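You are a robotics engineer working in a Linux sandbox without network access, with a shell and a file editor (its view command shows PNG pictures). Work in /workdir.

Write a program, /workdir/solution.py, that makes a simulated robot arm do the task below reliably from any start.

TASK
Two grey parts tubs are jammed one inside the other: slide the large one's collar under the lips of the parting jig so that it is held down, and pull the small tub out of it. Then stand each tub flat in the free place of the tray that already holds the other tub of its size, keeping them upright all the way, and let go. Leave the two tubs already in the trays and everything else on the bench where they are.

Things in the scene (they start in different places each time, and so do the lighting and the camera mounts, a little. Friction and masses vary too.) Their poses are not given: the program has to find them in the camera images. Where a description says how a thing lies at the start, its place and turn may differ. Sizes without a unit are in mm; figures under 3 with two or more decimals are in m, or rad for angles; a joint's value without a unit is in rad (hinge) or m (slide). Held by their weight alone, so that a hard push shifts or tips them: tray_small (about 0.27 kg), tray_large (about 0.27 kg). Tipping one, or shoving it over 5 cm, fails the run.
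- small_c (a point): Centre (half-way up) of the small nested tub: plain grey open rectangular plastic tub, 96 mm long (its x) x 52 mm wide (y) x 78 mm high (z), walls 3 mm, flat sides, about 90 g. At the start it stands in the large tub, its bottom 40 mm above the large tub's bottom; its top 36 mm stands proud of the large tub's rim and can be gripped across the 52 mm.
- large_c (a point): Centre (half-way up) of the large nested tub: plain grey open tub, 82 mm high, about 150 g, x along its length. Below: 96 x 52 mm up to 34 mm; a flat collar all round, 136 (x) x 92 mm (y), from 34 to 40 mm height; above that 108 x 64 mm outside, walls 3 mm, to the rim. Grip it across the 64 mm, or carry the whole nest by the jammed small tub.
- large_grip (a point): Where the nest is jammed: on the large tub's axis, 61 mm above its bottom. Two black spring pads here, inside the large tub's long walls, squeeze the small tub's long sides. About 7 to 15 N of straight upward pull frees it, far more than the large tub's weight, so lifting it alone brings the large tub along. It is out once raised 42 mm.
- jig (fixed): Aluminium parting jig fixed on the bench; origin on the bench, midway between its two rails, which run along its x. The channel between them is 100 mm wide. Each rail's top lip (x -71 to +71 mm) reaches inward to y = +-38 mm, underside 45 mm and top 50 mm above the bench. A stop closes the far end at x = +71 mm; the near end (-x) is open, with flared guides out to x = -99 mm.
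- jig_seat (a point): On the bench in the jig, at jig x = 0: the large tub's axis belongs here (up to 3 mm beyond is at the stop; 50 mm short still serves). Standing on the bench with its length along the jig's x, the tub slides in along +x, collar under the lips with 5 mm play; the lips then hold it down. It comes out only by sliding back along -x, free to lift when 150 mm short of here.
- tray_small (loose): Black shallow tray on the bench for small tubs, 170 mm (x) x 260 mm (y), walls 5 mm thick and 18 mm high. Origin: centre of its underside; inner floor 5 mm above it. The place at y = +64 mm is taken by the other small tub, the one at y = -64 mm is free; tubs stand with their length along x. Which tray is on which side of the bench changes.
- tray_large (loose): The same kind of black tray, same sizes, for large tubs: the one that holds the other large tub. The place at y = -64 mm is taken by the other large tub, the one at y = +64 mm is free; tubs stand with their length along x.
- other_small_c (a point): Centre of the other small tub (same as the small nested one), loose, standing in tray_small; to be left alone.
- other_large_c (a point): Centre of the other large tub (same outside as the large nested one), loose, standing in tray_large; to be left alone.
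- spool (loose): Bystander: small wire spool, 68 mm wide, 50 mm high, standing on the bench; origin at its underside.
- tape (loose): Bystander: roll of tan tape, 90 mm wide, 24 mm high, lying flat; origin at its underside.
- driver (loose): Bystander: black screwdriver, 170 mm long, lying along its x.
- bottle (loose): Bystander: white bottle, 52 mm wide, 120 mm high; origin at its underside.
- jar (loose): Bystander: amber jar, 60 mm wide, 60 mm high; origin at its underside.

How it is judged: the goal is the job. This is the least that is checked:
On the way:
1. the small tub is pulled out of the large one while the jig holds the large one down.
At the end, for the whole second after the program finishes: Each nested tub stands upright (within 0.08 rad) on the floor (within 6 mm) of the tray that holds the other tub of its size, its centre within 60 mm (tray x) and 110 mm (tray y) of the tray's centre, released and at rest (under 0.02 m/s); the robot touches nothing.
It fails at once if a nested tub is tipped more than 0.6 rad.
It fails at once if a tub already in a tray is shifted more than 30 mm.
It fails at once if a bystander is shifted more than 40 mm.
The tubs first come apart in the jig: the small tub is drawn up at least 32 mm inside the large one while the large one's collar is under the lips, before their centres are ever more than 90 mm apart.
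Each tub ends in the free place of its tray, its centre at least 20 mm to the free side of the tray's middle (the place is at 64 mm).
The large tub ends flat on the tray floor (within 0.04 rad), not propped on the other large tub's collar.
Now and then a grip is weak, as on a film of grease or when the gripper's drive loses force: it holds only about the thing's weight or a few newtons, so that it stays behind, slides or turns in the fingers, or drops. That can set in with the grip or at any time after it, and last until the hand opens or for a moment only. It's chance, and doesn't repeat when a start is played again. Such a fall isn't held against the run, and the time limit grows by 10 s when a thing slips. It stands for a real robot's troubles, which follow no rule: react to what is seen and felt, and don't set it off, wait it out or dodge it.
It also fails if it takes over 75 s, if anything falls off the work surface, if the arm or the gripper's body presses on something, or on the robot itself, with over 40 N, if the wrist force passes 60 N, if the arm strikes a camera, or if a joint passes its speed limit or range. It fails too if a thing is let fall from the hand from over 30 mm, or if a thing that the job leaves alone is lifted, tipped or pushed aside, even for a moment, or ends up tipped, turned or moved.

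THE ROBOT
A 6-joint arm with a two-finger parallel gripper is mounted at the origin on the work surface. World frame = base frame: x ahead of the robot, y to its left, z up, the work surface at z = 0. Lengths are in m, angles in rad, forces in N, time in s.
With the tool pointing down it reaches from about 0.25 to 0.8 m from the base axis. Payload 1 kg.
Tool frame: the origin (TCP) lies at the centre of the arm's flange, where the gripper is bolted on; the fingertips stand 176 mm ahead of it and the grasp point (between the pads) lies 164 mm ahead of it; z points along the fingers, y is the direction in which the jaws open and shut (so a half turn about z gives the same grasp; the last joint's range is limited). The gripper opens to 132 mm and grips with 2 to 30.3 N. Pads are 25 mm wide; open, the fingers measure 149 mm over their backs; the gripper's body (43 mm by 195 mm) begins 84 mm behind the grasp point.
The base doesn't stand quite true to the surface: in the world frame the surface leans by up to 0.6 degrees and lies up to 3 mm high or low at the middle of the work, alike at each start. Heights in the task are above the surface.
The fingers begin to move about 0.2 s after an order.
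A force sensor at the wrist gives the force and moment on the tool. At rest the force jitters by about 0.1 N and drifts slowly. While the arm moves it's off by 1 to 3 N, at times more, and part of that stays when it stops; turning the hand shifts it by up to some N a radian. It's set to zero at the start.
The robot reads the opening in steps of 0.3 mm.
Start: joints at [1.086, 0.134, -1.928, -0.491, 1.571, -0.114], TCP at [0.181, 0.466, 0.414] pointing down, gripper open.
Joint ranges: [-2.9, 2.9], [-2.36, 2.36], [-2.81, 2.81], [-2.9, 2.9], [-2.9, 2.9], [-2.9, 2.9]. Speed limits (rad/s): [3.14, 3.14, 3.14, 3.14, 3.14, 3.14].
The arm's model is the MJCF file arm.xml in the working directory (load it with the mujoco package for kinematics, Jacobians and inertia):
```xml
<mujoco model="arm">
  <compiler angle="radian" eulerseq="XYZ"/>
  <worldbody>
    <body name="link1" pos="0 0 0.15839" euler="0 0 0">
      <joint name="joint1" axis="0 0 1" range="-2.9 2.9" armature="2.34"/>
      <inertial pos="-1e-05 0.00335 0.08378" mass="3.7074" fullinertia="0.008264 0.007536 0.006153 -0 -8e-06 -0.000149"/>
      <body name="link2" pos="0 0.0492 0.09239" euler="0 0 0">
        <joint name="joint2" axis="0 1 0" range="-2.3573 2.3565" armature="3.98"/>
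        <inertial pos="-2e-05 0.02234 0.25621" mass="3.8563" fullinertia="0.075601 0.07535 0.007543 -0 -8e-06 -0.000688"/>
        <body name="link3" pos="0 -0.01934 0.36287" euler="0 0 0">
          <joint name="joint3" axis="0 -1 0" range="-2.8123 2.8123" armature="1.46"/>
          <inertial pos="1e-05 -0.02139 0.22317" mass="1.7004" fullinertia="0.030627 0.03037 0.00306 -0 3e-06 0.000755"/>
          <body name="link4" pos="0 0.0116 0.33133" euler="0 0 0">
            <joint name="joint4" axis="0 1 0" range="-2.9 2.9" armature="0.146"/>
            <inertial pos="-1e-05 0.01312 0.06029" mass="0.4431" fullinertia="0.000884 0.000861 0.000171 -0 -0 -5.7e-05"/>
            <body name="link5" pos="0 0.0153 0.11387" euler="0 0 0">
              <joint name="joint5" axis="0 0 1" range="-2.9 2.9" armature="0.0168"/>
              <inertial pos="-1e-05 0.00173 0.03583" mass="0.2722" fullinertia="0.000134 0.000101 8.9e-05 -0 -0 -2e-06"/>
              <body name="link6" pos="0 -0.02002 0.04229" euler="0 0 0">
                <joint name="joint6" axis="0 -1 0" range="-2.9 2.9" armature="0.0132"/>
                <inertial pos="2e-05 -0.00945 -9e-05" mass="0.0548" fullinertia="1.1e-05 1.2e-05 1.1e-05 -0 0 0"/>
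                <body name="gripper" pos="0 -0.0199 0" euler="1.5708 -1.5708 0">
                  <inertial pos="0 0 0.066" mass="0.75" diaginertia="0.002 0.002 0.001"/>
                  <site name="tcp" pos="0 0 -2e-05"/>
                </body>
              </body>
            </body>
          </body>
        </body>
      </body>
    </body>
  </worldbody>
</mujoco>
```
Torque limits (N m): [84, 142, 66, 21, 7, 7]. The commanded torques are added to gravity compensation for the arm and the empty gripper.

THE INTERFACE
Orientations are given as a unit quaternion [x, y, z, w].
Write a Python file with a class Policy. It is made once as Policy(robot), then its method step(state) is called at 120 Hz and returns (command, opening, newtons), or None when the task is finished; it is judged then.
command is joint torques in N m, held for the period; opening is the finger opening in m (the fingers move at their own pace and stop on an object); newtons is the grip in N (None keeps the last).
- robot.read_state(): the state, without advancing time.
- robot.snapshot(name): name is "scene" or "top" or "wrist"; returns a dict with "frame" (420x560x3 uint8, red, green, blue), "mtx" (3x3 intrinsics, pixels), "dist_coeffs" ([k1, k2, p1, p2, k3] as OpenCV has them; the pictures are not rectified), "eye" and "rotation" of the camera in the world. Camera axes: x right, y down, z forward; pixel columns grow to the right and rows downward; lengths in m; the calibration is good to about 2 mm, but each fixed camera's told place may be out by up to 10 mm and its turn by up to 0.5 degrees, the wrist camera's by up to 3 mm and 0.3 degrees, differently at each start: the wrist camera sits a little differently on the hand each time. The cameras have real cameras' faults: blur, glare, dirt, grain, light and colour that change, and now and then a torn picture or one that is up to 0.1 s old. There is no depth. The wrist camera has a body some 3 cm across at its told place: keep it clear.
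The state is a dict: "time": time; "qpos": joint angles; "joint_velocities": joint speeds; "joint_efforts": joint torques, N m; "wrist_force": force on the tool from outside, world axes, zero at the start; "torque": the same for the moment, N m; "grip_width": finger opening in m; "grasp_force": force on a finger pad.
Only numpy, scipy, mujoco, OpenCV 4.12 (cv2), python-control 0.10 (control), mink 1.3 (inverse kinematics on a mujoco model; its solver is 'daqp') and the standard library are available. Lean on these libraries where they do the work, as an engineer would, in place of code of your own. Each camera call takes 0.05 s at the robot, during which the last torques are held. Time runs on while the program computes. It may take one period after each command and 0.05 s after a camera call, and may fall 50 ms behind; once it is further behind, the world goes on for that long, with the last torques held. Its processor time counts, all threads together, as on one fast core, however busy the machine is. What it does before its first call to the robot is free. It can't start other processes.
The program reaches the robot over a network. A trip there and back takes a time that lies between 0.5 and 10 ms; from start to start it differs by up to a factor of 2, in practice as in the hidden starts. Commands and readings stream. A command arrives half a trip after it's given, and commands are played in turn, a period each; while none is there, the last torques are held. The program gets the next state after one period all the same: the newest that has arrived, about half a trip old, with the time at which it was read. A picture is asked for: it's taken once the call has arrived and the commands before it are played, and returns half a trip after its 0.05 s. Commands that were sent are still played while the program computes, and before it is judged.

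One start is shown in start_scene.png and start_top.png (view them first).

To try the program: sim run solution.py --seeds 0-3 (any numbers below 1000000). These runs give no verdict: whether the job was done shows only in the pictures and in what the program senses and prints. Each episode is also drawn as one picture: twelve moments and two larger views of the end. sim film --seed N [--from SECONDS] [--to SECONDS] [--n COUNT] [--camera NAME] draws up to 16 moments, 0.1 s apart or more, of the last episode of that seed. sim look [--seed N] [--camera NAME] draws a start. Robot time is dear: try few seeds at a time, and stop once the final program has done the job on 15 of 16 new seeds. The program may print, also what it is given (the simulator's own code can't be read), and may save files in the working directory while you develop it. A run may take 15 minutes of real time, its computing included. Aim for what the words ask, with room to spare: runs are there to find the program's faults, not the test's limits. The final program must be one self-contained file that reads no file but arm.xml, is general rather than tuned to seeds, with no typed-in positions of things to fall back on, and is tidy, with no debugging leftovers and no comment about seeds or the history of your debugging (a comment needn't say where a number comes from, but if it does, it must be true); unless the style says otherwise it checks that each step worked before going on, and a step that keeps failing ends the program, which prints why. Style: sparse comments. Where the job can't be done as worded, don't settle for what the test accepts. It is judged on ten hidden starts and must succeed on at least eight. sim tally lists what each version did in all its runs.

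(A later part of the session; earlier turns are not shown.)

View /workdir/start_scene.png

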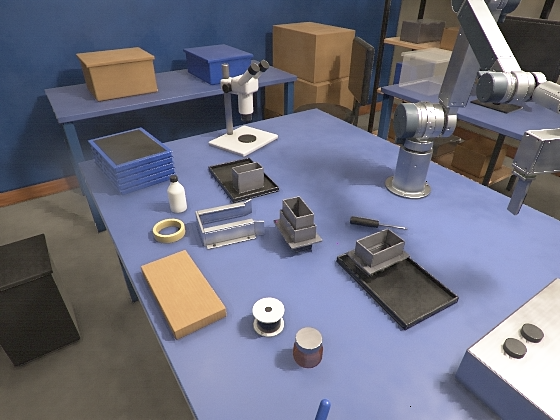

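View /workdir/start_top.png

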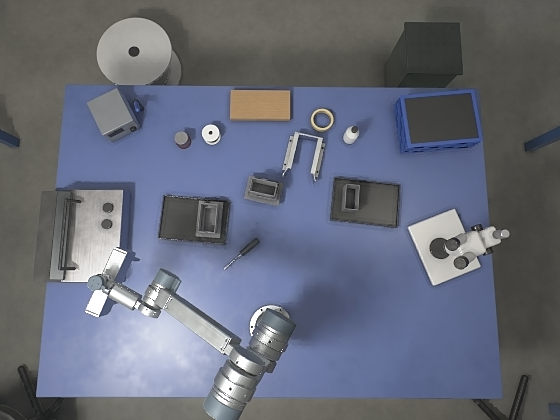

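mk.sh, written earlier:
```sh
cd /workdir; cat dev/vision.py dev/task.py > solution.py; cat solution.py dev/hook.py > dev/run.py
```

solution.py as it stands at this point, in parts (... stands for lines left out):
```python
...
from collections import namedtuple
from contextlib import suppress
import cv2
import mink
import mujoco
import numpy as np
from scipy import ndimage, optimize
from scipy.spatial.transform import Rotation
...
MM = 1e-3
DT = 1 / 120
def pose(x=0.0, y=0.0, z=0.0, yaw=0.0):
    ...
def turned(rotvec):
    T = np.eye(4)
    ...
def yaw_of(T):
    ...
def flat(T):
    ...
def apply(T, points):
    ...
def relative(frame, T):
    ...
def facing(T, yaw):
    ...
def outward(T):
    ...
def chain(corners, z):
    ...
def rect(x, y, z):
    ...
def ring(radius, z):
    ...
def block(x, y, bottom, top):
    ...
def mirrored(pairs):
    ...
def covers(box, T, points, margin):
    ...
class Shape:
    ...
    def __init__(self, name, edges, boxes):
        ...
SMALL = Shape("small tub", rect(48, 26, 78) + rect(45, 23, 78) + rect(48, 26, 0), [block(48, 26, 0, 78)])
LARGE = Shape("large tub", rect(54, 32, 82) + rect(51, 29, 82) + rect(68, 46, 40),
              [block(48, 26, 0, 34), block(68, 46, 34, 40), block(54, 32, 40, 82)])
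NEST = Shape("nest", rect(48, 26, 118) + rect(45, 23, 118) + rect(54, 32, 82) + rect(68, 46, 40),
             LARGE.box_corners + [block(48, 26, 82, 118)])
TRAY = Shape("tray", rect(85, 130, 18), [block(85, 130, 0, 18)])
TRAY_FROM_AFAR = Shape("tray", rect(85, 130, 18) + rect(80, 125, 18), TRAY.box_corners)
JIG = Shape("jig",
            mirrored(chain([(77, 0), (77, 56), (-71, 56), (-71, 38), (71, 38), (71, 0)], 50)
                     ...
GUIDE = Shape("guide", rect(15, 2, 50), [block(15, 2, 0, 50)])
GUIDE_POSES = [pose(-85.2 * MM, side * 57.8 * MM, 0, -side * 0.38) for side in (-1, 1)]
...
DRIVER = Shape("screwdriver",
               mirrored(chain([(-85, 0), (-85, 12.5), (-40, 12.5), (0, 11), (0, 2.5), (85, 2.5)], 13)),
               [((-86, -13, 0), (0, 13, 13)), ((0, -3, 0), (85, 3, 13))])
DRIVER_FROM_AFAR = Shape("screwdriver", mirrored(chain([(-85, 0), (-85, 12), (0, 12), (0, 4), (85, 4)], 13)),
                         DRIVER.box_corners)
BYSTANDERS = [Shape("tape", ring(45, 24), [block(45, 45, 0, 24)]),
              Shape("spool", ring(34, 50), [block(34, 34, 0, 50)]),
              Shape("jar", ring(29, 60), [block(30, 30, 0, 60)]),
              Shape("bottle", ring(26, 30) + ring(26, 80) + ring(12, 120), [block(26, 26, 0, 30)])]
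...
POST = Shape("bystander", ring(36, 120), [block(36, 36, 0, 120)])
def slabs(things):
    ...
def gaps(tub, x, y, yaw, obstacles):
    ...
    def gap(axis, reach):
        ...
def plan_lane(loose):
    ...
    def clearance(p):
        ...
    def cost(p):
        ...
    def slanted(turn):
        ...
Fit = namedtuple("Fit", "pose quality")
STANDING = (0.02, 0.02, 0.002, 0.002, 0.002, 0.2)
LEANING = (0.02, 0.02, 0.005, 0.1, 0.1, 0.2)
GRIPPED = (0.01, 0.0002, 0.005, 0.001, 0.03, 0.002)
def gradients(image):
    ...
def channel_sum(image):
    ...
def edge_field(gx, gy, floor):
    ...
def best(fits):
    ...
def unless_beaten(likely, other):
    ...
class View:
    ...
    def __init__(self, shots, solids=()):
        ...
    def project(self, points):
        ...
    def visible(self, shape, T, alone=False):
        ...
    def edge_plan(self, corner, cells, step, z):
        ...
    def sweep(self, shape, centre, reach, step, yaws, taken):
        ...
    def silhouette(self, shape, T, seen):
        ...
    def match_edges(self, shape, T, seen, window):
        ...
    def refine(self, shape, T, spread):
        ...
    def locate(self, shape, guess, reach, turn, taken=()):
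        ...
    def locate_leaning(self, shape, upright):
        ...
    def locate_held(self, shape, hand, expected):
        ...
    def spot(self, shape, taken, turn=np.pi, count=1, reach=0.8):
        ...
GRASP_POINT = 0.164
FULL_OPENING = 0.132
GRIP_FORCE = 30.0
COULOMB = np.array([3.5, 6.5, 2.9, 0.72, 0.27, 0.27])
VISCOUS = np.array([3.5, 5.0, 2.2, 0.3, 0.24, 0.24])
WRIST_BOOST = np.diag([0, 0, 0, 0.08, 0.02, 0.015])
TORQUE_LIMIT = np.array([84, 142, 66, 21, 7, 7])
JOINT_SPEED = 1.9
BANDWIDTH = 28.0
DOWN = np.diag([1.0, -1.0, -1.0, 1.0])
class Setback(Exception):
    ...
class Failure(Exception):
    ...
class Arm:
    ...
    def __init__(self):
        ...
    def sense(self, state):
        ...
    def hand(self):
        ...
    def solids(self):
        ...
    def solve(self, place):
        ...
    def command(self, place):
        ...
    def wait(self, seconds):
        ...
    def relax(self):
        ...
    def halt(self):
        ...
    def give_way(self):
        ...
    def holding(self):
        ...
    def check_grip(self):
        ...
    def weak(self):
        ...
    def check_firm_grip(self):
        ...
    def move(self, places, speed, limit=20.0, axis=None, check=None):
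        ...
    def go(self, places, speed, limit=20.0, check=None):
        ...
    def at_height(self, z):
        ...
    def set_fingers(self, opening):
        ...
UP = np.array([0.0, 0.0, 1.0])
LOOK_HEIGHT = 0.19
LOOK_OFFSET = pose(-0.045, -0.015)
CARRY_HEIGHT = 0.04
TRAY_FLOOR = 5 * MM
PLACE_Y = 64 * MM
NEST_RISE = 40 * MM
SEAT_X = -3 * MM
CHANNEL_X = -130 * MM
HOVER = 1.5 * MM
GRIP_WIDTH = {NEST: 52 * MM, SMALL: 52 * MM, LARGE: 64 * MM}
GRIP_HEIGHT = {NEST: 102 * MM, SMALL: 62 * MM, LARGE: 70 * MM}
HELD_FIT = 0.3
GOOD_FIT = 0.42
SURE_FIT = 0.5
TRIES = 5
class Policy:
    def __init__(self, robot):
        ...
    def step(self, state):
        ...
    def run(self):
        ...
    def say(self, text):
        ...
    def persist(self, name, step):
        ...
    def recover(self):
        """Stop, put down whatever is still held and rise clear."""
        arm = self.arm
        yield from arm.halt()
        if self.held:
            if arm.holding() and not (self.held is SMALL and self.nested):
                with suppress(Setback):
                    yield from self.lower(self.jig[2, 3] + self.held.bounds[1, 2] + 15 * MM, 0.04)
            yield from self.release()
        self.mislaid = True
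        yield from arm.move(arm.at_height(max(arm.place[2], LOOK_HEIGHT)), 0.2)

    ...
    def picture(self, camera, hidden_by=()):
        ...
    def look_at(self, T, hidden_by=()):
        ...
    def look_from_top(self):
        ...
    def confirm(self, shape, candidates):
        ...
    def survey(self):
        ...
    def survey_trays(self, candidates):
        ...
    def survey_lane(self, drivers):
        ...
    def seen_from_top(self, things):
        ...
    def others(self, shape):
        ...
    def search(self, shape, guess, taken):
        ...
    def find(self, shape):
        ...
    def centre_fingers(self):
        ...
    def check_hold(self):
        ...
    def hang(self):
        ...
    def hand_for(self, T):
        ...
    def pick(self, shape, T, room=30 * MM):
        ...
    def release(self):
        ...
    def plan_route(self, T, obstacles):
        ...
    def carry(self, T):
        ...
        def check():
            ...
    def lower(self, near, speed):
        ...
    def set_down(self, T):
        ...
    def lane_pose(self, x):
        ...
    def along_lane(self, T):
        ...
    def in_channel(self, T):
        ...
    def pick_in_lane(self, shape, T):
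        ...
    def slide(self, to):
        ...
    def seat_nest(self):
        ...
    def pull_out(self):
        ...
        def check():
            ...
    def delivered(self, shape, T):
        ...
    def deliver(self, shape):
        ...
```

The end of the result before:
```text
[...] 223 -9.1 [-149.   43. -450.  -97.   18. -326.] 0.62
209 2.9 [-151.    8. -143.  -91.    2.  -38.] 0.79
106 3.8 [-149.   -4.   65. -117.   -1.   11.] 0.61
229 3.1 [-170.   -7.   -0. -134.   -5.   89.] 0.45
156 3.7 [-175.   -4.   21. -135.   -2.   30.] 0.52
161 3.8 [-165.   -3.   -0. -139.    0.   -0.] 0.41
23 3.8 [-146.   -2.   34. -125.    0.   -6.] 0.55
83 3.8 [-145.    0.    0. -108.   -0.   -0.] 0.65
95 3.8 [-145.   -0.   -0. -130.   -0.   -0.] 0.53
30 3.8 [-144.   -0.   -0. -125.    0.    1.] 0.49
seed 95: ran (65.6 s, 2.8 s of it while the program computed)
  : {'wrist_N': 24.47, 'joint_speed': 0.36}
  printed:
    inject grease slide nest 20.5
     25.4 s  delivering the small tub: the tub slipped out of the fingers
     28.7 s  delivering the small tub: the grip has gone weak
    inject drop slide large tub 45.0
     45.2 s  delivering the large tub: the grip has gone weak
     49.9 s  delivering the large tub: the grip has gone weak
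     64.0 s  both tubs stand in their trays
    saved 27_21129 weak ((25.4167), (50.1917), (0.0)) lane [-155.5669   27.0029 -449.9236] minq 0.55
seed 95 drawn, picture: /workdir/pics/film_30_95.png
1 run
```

```bash
cd /workdir; python dev/an.py 27_ 8 64 | cut -c1-150
```

View /workdir/m.png

View /workdir/m0.png

```text
  9.0 nest       q=0.61 n=1 [ 506.3 -166.7   -1.1 1381.4] hand [   51.4    19.1  -190.9 -3120.7] tilt [-0.6 -5.5]
 10.9 screwdriver q=0.68 n=2 [ 343.6  174.6   -2.4 2600.6] hand [   -1.2    10.5  -192.5 -3094.4] tilt [ 0.1 -0. ]
 13.3 nest       q=0.64 n=1 [ 506.5 -166.8   -1.1 1380.1] hand [  45.3   15.  -191.2 3138. ] tilt [-0.9 -6.5]
 15.3 nest       q=0.66 n=1 [  508.1  -167.2    -0.1 -1765.5] hand [   0.2    2.2 -101.2   -3.5] tilt [ 1.4 -0.7]
 18.2 nest       q=0.64 n=1 [ 450.5  172.    39.7 -500.9] hand [  -0.1    2.2 -101.5   -4.8] tilt [ 0.8 -1.3]
 19.8 nest       q=0.66 n=1 [ 451.6  172.    -2.6 -499.3] hand [   0.3    2.2 -101.2   -5.4] tilt [ 4.9 -0.5]
 24.6 nest       q=0.56 n=1 [601.8 138.   -1.8 -47.3] hand [   0.1    2.2 -102.    -4.1] tilt [ 1.2 -1. ]
 33.1 small tub  q=0.61 n=1 [601.5 138.3  95.8 -46.4] hand [ -0.4   2.3 -61.2  -2.7] tilt [3.2 0. ]
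 37.4 small tub  q=0.67 n=1 [ 539.  -465.6   40.9  -28.5] hand [ -0.4   2.5 -60.6  -1.9] tilt [ 2.9 -0.9]
 40.1 small tub  q=0.80 n=1 [ 538.7 -465.7    6.7  -23.1] hand [  44.3   14.8 -183.2    6.9] tilt [ 0.1 -0. ]
 42.1 large tub  q=0.73 n=1 [600.2 139.7  -2.  -38. ] hand [  43.3   16.7 -192.2    7.6] tilt [2.1 0.1]
 44.2 large tub  q=0.59 n=1 [601.1 138.2  -1.7 -47.7] hand [  0.7   2.4 -69.3  -3.5] tilt [ 8.2 -0.1]
 47.4 large tub  q=0.73 n=2 [578.4 138.9  -1.8 -42.6] hand [  43.9   15.1 -191.6    6. ] tilt [ 2.7 -0.3]
 49.7 large tub  q=0.56 n=1 [578.9 139.   -1.9 -46.5] hand [  0.3   2.4 -69.4  -2.4] tilt [ 4.4 -0.7]
 51.6 large tub  q=0.70 n=2 [578.7 139.2  -1.3 -42.2] hand [  44.5   14.8 -191.2    5.4] tilt [ 2.6 -0.1]
 53.9 large tub  q=0.55 n=1 [579.6 139.2  -1.9 -47.1] hand [  0.8   2.4 -69.4  -3. ] tilt [ 8.8 -0. ]
 58.2 large tub  q=0.69 n=1 [ 450.5  172.3   -0.2 -497.8] hand [  0.3   2.4 -68.8  -3.7] tilt [ 4.7 -0.5]
 61.2 large tub  q=0.69 n=1 [548.2 452.4  39.5  68.8] hand [  0.8   2.3 -69.6  -4. ] tilt [11.7  0.2]
 64.0 large tub  q=0.75 n=1 [547.1 452.2   2.1  74.9] hand [  44.2   15.3 -187.8    5.8] tilt [3.  0.7]
```

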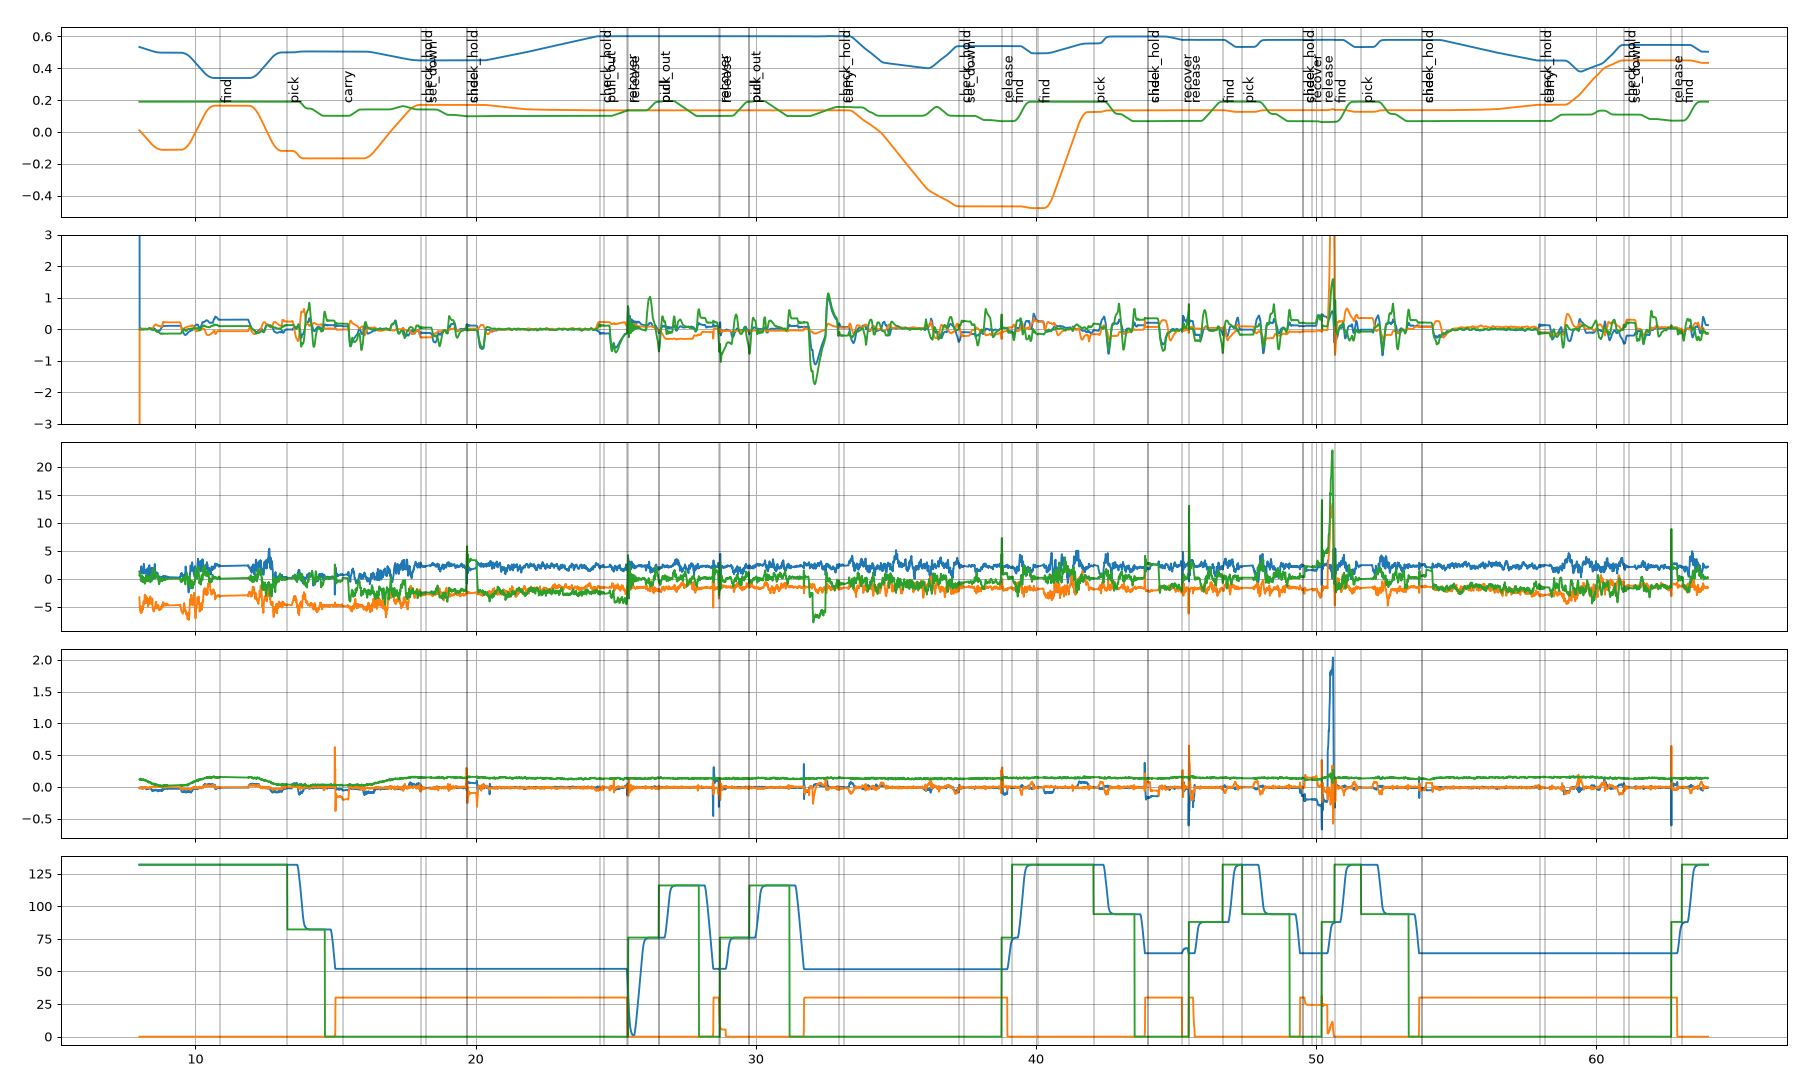

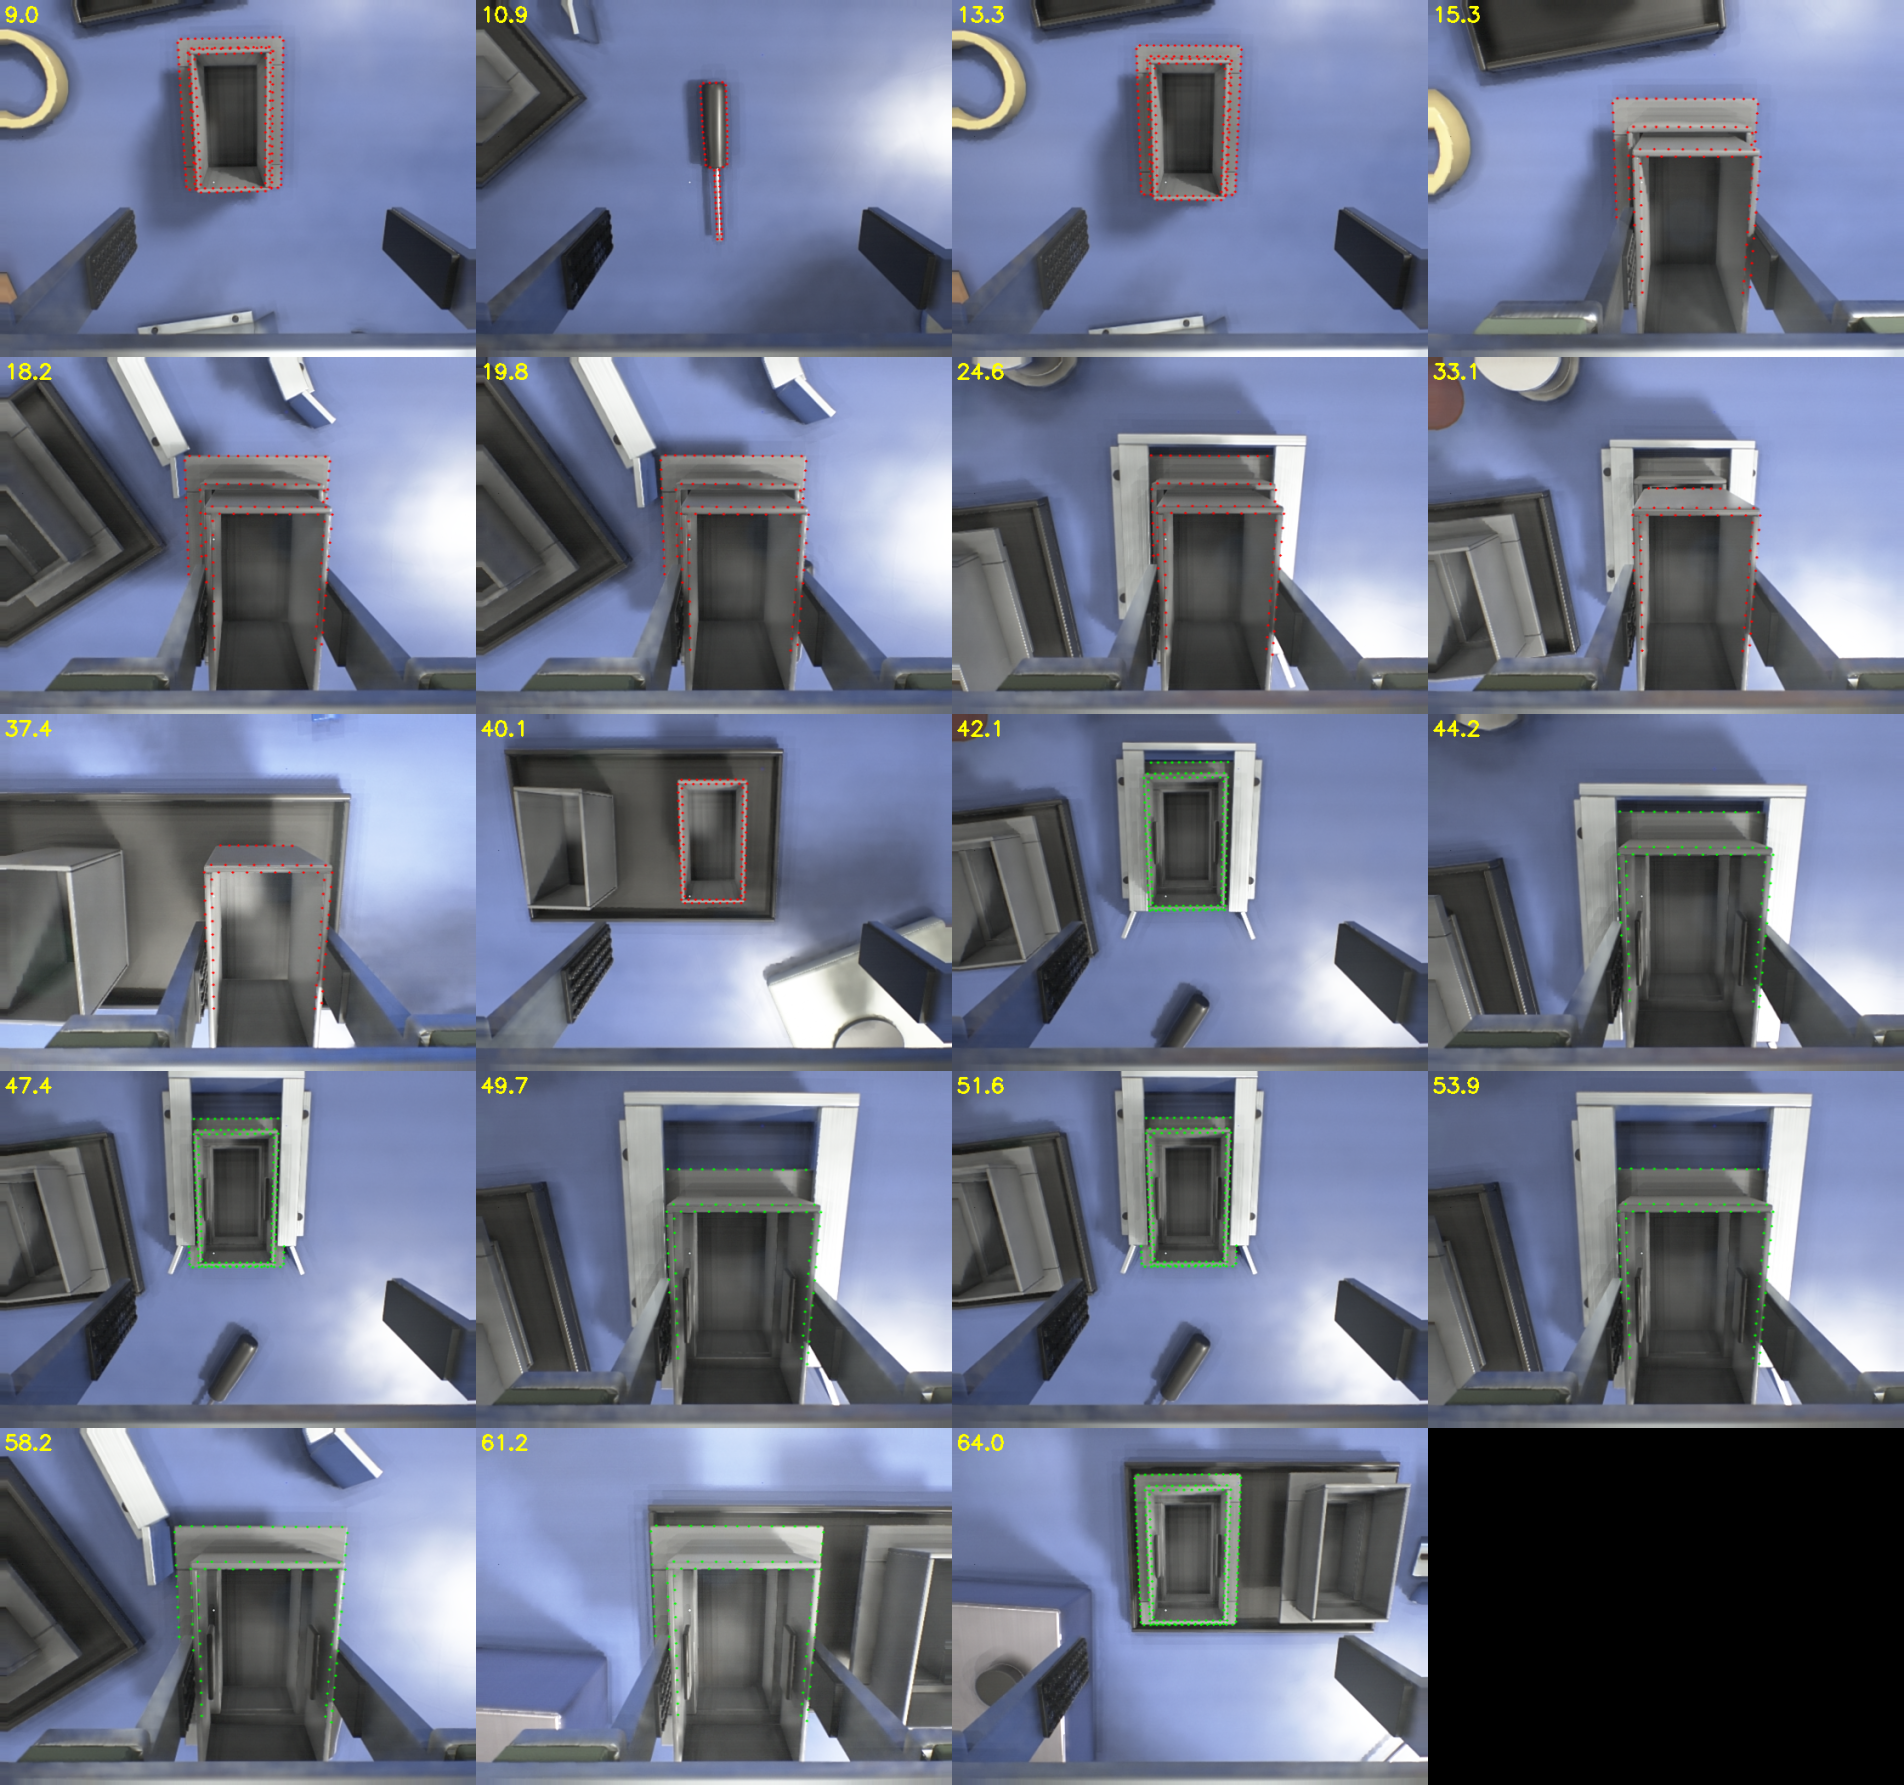

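```bash
cd /workdir; python - <<'E'
s=open('dev/task.py').read()
a='''            if arm.holding() and not (self.held is SMALL and self.nested):
                with suppress(Setback):
                    yield from self.lower(self.jig[2, 3] + self.held.bounds[1, 2] + 15 * MM, 0.04)
'''
b='''            aloft = arm.place[2] + self.in_hand[2, 3] > self.jig[2, 3] + 7 * MM
            if arm.holding() and aloft and not (self.held is SMALL and self.nested):
                with suppress(Setback):
                    yield from self.lower(self.jig[2, 3] + self.held.bounds[1, 2] + 15 * MM, 0.04)
                # A weak grip lets the fingers slide down onto something; they must not open pressed against it.
                yield from arm.move(arm.at_height(arm.place[2] + HOVER), 0.03)
'''
assert a in s
open('dev/task.py','w').write(s.replace(a,b))
E
sh dev/mk.sh; python -m pyflakes solution.py; awk 'length>120{print FILENAME": "FNR}' solution.py; sim run solution.py --seeds 2000-2007 | sed 's/peaks.*limit)//'
```

```text
seed 2000: ran (45.46 s, 2.0 s of it while the program computed)
  : {'wrist_N': 7.12, 'joint_speed': 0.53}
  printed:
     26.4 s  delivering the large tub: the tub does not sit square in the fingers and the lane
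     30.9 s  delivering the large tub: the grip has gone weak
     43.8 s  both tubs stand in their trays
seed 2001: ran (42.59 s, 3.46 s of it while the program computed)
  : {'wrist_N': 7.42, 'joint_speed': 0.62}
  printed:
     41.0 s  both tubs stand in their trays
seed 2002: ran (38.45 s, 1.57 s of it while the program computed)
  : {'wrist_N': 5.52, 'joint_speed': 0.54}
  printed:
     36.8 s  both tubs stand in their trays
seed 2003: ran (10.25 s, 2.2 s of it while the program computed)
  : {'wrist_N': 1.16, 'joint_speed': 0.51}
  printed:
      7.7 s  giving up: a tray or the screwdriver blocks the way into the jig, and neither may be moved
seed 2004: ran (37.98 s, 1.68 s of it while the program computed)
  : {'wrist_N': 5.44, 'joint_speed': 0.41}
  printed:
     36.4 s  both tubs stand in their trays
seed 2005: ran (33.95 s, 1.62 s of it while the program computed)
  : {'wrist_N': 7.17, 'joint_speed': 0.5}
  printed:
     32.3 s  both tubs stand in their trays
seed 2006: ran (34.32 s, 1.44 s of it while the program computed)
  : {'wrist_N': 6.56, 'joint_speed': 0.52}
  printed:
     32.7 s  both tubs stand in their trays
seed 2007: ran (35.79 s, 1.46 s of it while the program computed)
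  : {'wrist_N': 5.4, 'joint_speed': 0.52}
  printed:
     34.2 s  both tubs stand in their trays
seed 2000 drawn, picture: /workdir/pics/film_38_2000.png
seed 2001 drawn, picture: /workdir/pics/film_38_2001.png
seed 2002 drawn, picture: /workdir/pics/film_38_2002.png
seed 2003 drawn, picture: /workdir/pics/film_38_2003.png
seed 2004 drawn, picture: /workdir/pics/film_38_2004.png
seed 2005 drawn, picture: /workdir/pics/film_38_2005.png
seed 2006 drawn, picture: /workdir/pics/film_38_2006.png
seed 2007 drawn, picture: /workdir/pics/film_38_2007.png
8 run
```

View /workdir/pics/film_38_2003.png

```bash
cd /workdir; f=$(sim look --seed 2003 --camera top | sed 's/picture: //'); cp $f dev/top/2003.png; sed 's/for s in \[1,.*/for s in [2003]:/' dev/lane2.py > dev/lane3.py; echo "    print([(a.name,flat(relative(j,T))*1e3) for a,T in th])" >> dev/lane3.py; python dev/lane3.py
```

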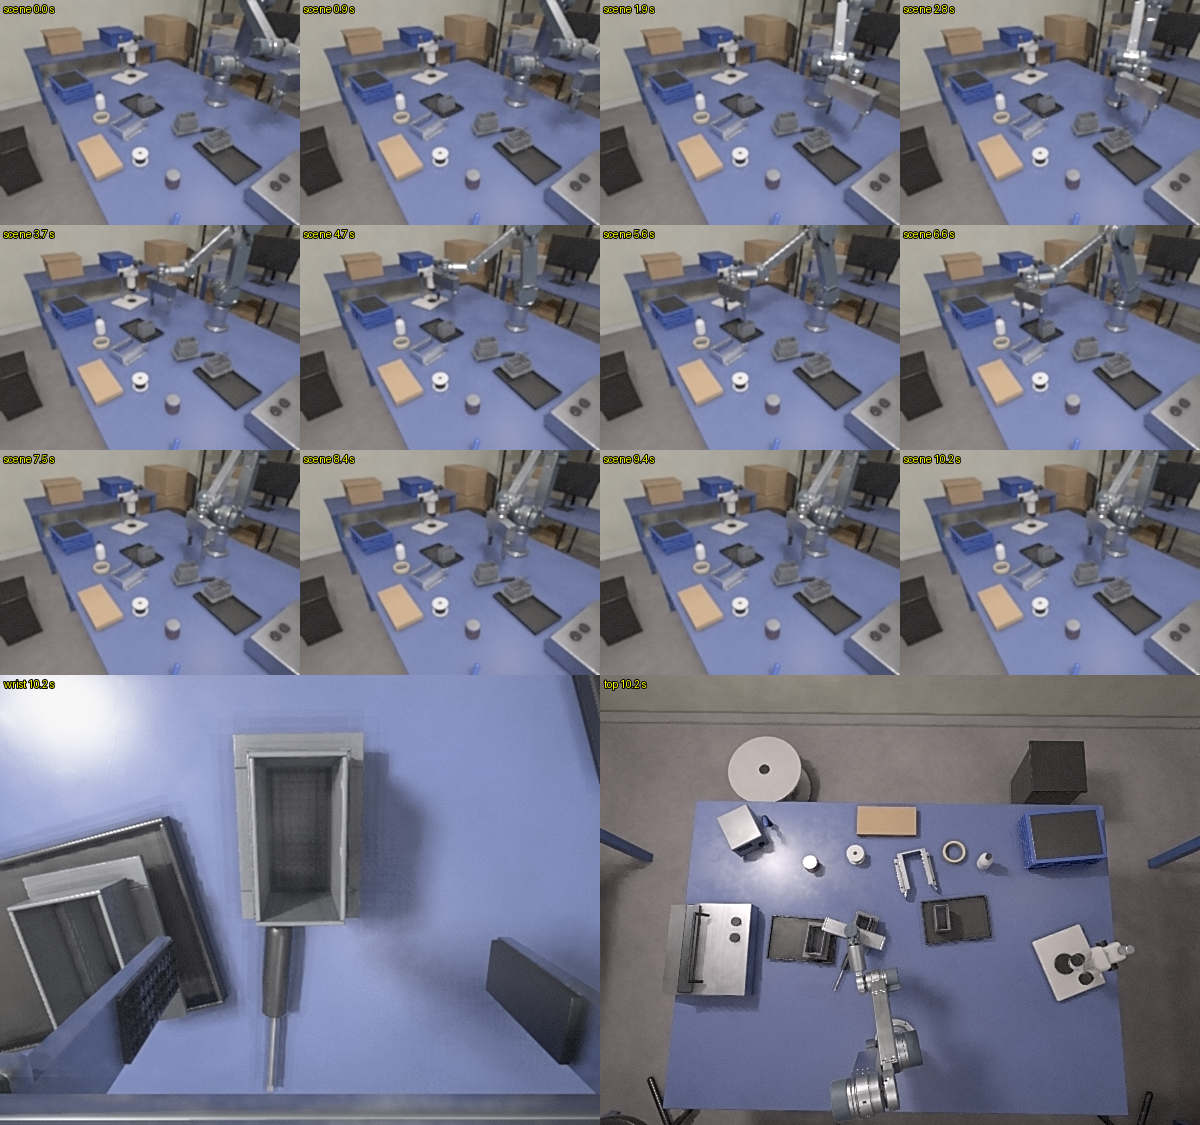

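```text
2003 -6.7 [-175.   31. -128.  -90.   15. -342.] 0.56
[('tray', array([-223., -112.,    0., -110.])), ('tray', array([-173.,  488.,    0., -291.])), ('screwdriver', array([-329.,  352.,    0., 2463.])), ('small tub', array([-230., -176.,    5., -110.])), ('small tub', array([-216.,  -49.,    5., -110.])), ('small tub', array([-191.,  427.,    5., -291.])), ('small tub', array([-155.,  550.,    5., -291.]))]
```

```bash
cd /workdir; sim run solution.py --seeds 2008-2015 | sed 's/peaks.*limit)//'; python - <<'E'
import cv2,glob,numpy as np
ims=[]
for s in range(2000,2016):
    im=cv2.imread(sorted(glob.glob(f'pics/film_*_{s}.png'))[-1]);a=cv2.resize(im[820:1000,740:1080],(490,260));b=cv2.resize(im[675:1050,:600],(490,306))[:230]
    x=np.vstack([a,b]);cv2.putText(x,str(s),(5,25),0,.8,(0,255,255),2);ims.append(x)
cv2.imwrite('m.png',np.vstack([np.hstack(ims[i:i+4]) for i in range(0,16,4)]))
E
```

View /workdir/m.png

```text
seed 2008: ran (40.69 s, 2.93 s of it while the program computed)
  : {'wrist_N': 5.53, 'joint_speed': 0.38}
  printed:
     39.1 s  both tubs stand in their trays
seed 2009: ran (44.25 s, 1.77 s of it while the program computed)
  : {'wrist_N': 7.15, 'joint_speed': 0.42}
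  printed:
     30.1 s  delivering the large tub: the grip has gone weak
     42.6 s  both tubs stand in their trays
seed 2010: ran (34.22 s, 1.56 s of it while the program computed)
  : {'wrist_N': 5.97, 'joint_speed': 0.54}
  printed:
     32.6 s  both tubs stand in their trays
seed 2011: ran (36.24 s, 1.55 s of it while the program computed)
  : {'wrist_N': 7.42, 'joint_speed': 0.39}
  printed:
     34.6 s  both tubs stand in their trays
seed 2012: ran (38.72 s, 3.47 s of it while the program computed)
  : {'wrist_N': 6.66, 'joint_speed': 0.58}
  printed:
     37.1 s  both tubs stand in their trays
seed 2013: ran (39.2 s, 2.58 s of it while the program computed)
  : {'wrist_N': 7.6, 'joint_speed': 0.45}
  printed:
     37.6 s  both tubs stand in their trays
seed 2014: ran (36.28 s, 3.1 s of it while the program computed)
  : {'wrist_N': 7.32, 'joint_speed': 0.4}
  printed:
     34.7 s  both tubs stand in their trays
seed 2015: ran (38.57 s, 1.68 s of it while the program computed)
  : {'wrist_N': 7.32, 'joint_speed': 0.53}
  printed:
     37.0 s  both tubs stand in their trays
seed 2008 drawn, picture: /workdir/pics/film_46_2008.png
seed 2009 drawn, picture: /workdir/pics/film_46_2009.png
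seed 2010 drawn, picture: /workdir/pics/film_46_2010.png
seed 2011 drawn, picture: /workdir/pics/film_46_2011.png
seed 2012 drawn, picture: /workdir/pics/film_46_2012.png
seed 2013 drawn, picture: /workdir/pics/film_46_2013.png
seed 2014 drawn, picture: /workdir/pics/film_46_2014.png
seed 2015 drawn, picture: /workdir/pics/film_46_2015.png
8 run
```

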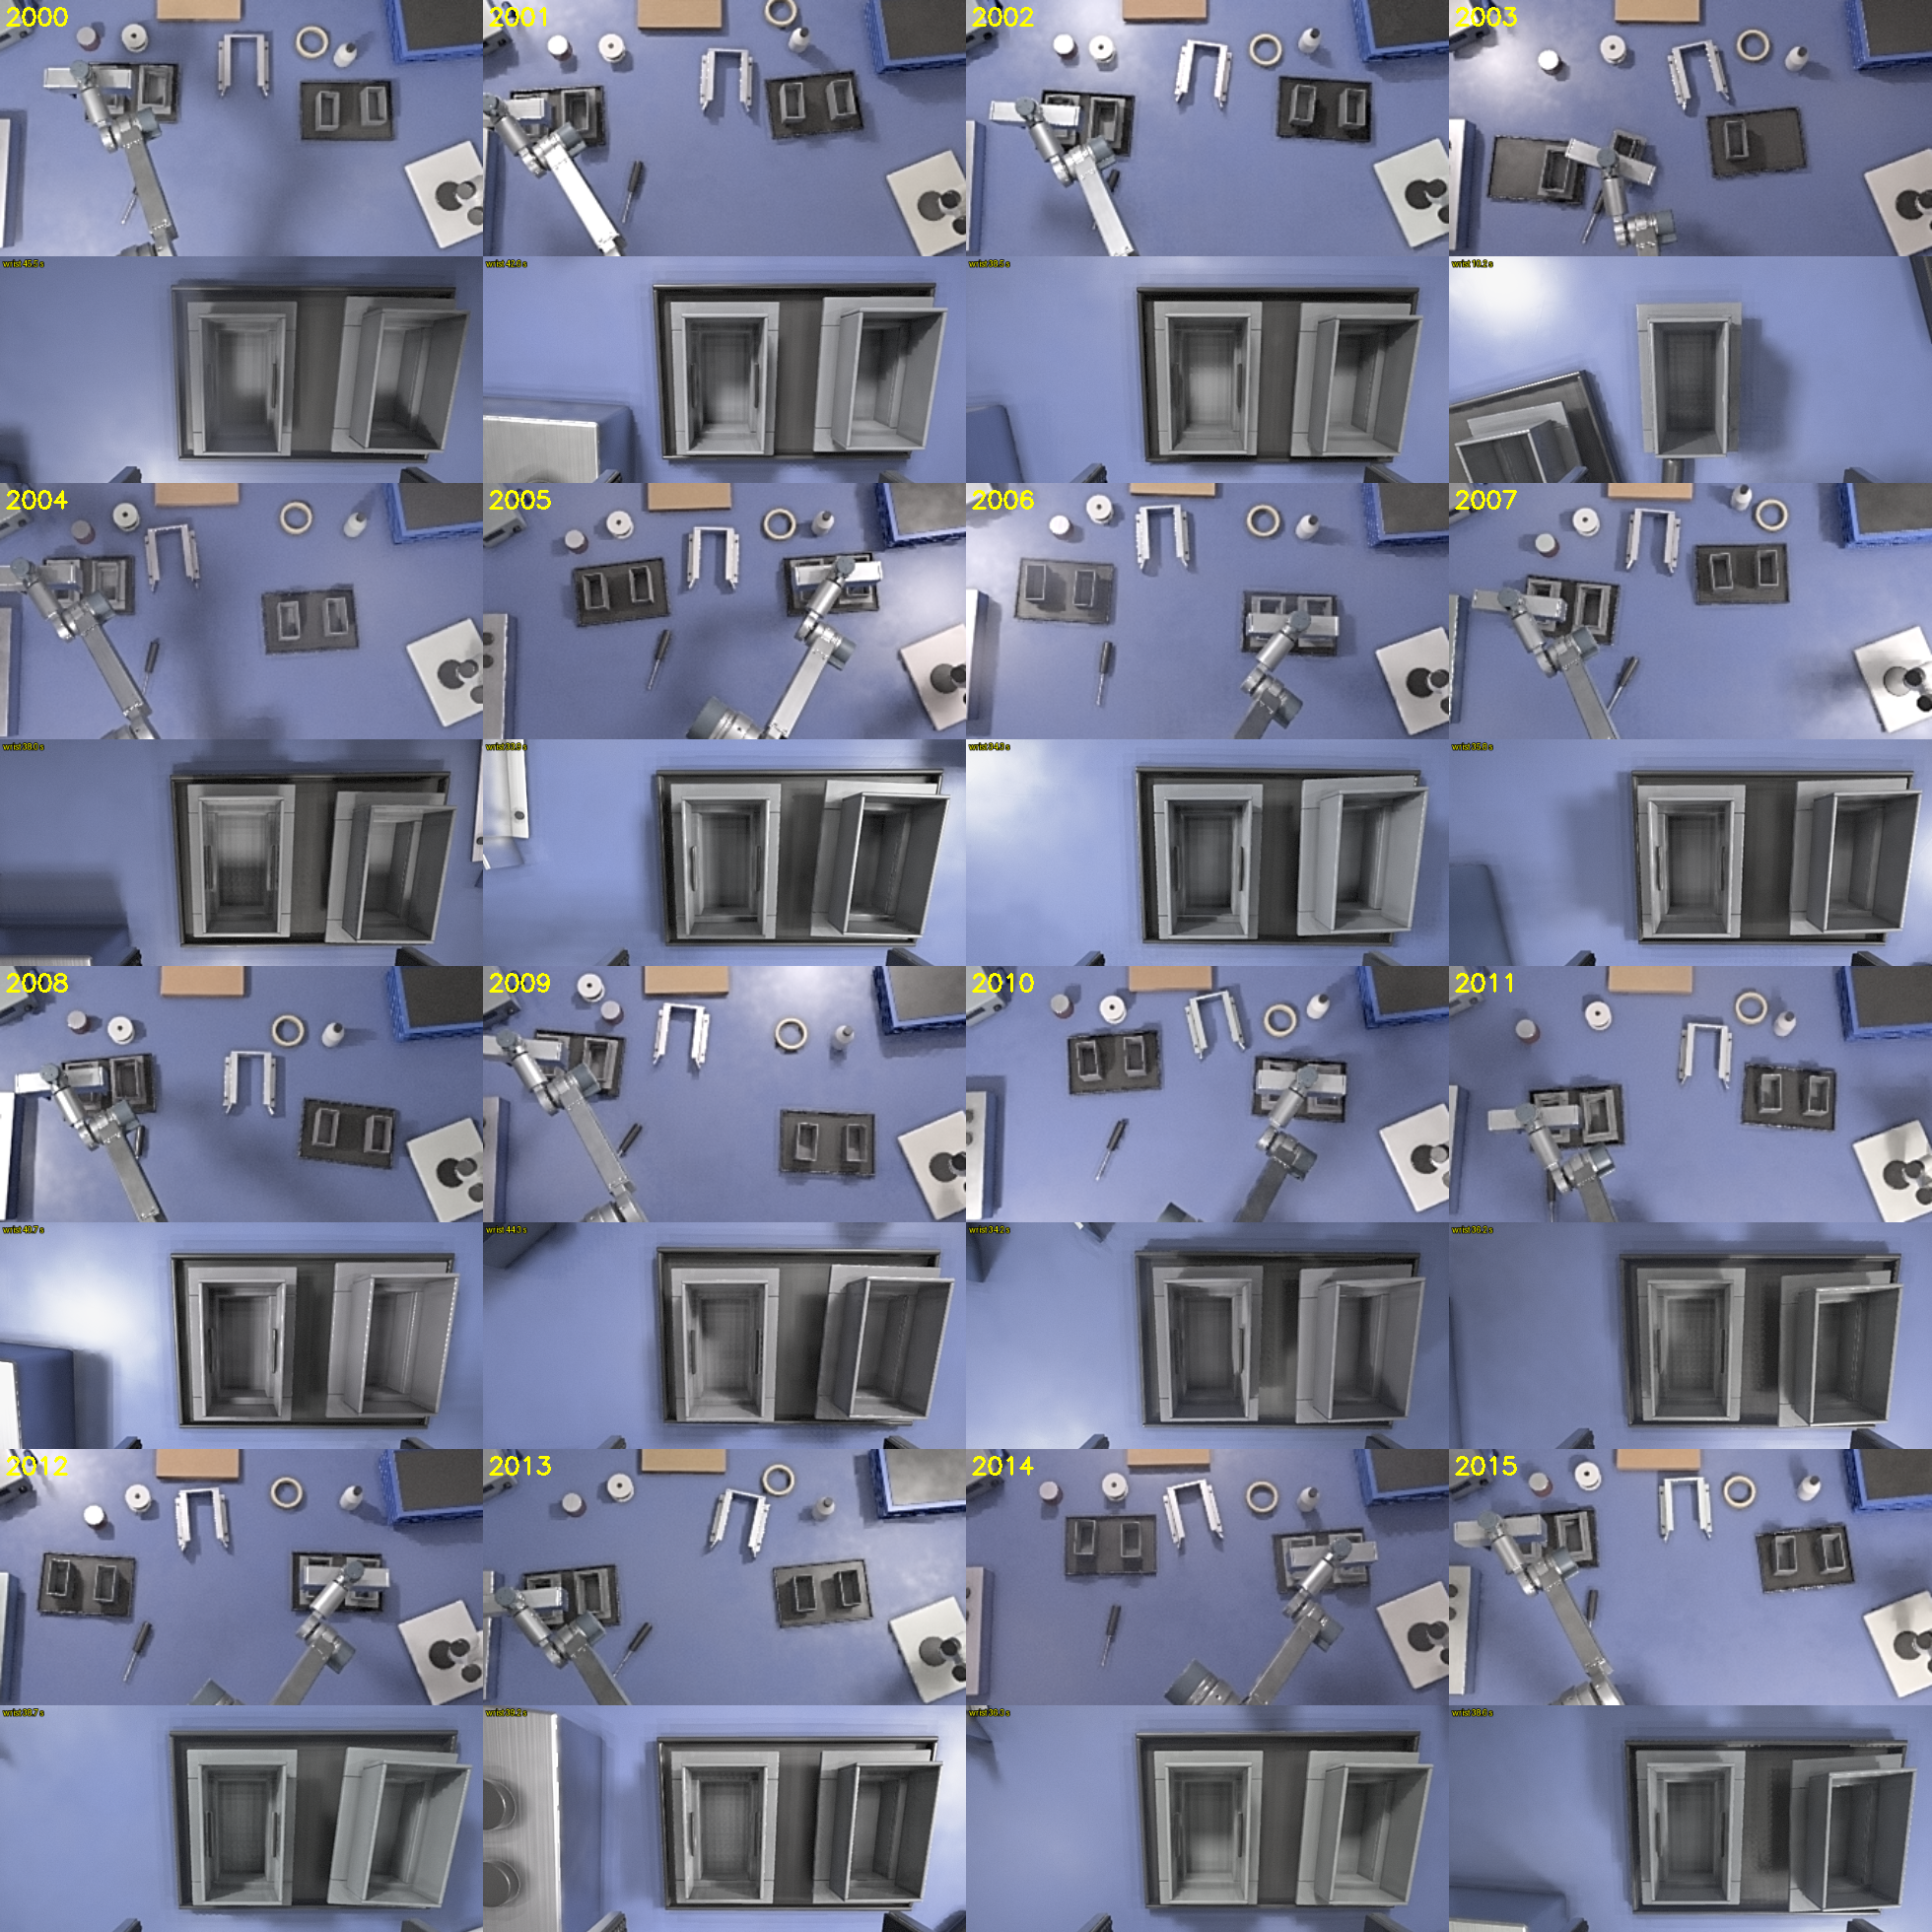

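```bash
cd /workdir; rm -f a.png a0.png a1.png m.png m0.png m1.png; sim tally | tail -30; grep -n -i "seed\|open(\|pickle" solution.py; wc -l solution.py
```

```text
versions 1-3: 3 runs
version 4, dev/run.py: 4 runs, on seeds 9,11,17,23; peak wrist force 15 N, highest fall 2 mm, largest shift of a thing to be left alone 0 mm
version 5, dev/run.py: 4 runs, on seeds 9,57,73,130; peak wrist force 39 N, highest fall 2 mm, largest shift of a thing to be left alone 0 mm
version 6, dev/f1.py: 2 runs, on seeds 3,5; peak wrist force 19 N, highest fall 2 mm, largest shift of a thing to be left alone 0 mm
version 7, dev/f2.py: 2 runs, on seeds 4,6; peak wrist force 7 N, highest fall 25 mm, largest shift of a thing to be left alone 0 mm
version 8, dev/f1.py: 2 runs, on seeds 3,5; peak wrist force 7 N, highest fall 68 mm, largest shift of a thing to be left alone 0 mm
version 9, dev/f2.py: 1 runs, on seeds 7; peak wrist force 8 N, highest fall 1 mm, largest shift of a thing to be left alone 46 mm
version 10, dev/f3.py: 1 runs, on seeds 8; peak wrist force 20 N, highest fall 11 mm, largest shift of a thing to be left alone 26 mm
version 11, dev/run.py: 8 runs, on seeds 1000-1007; peak wrist force 8 N, highest fall 2 mm, largest shift of a thing to be left alone 0 mm
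version 12, dev/f1.py: 1 runs, on seeds 17; peak wrist force 6 N, highest fall 1 mm, largest shift of a thing to be left alone 0 mm
version 13, dev/f2.py: 1 runs, on seeds 3; peak wrist force 7 N, highest fall 2 mm, largest shift of a thing to be left alone 0 mm
version 14, dev/f2.py: 1 runs, on seeds 95; peak wrist force 24 N, highest fall 1 mm, largest shift of a thing to be left alone 0 mm
version 15, solution.py as it stands: 16 runs, on seeds 2000-2015; peak wrist force 8 N, highest fall 2 mm, largest shift of a thing to be left alone 0 mm
994 solution.py
```

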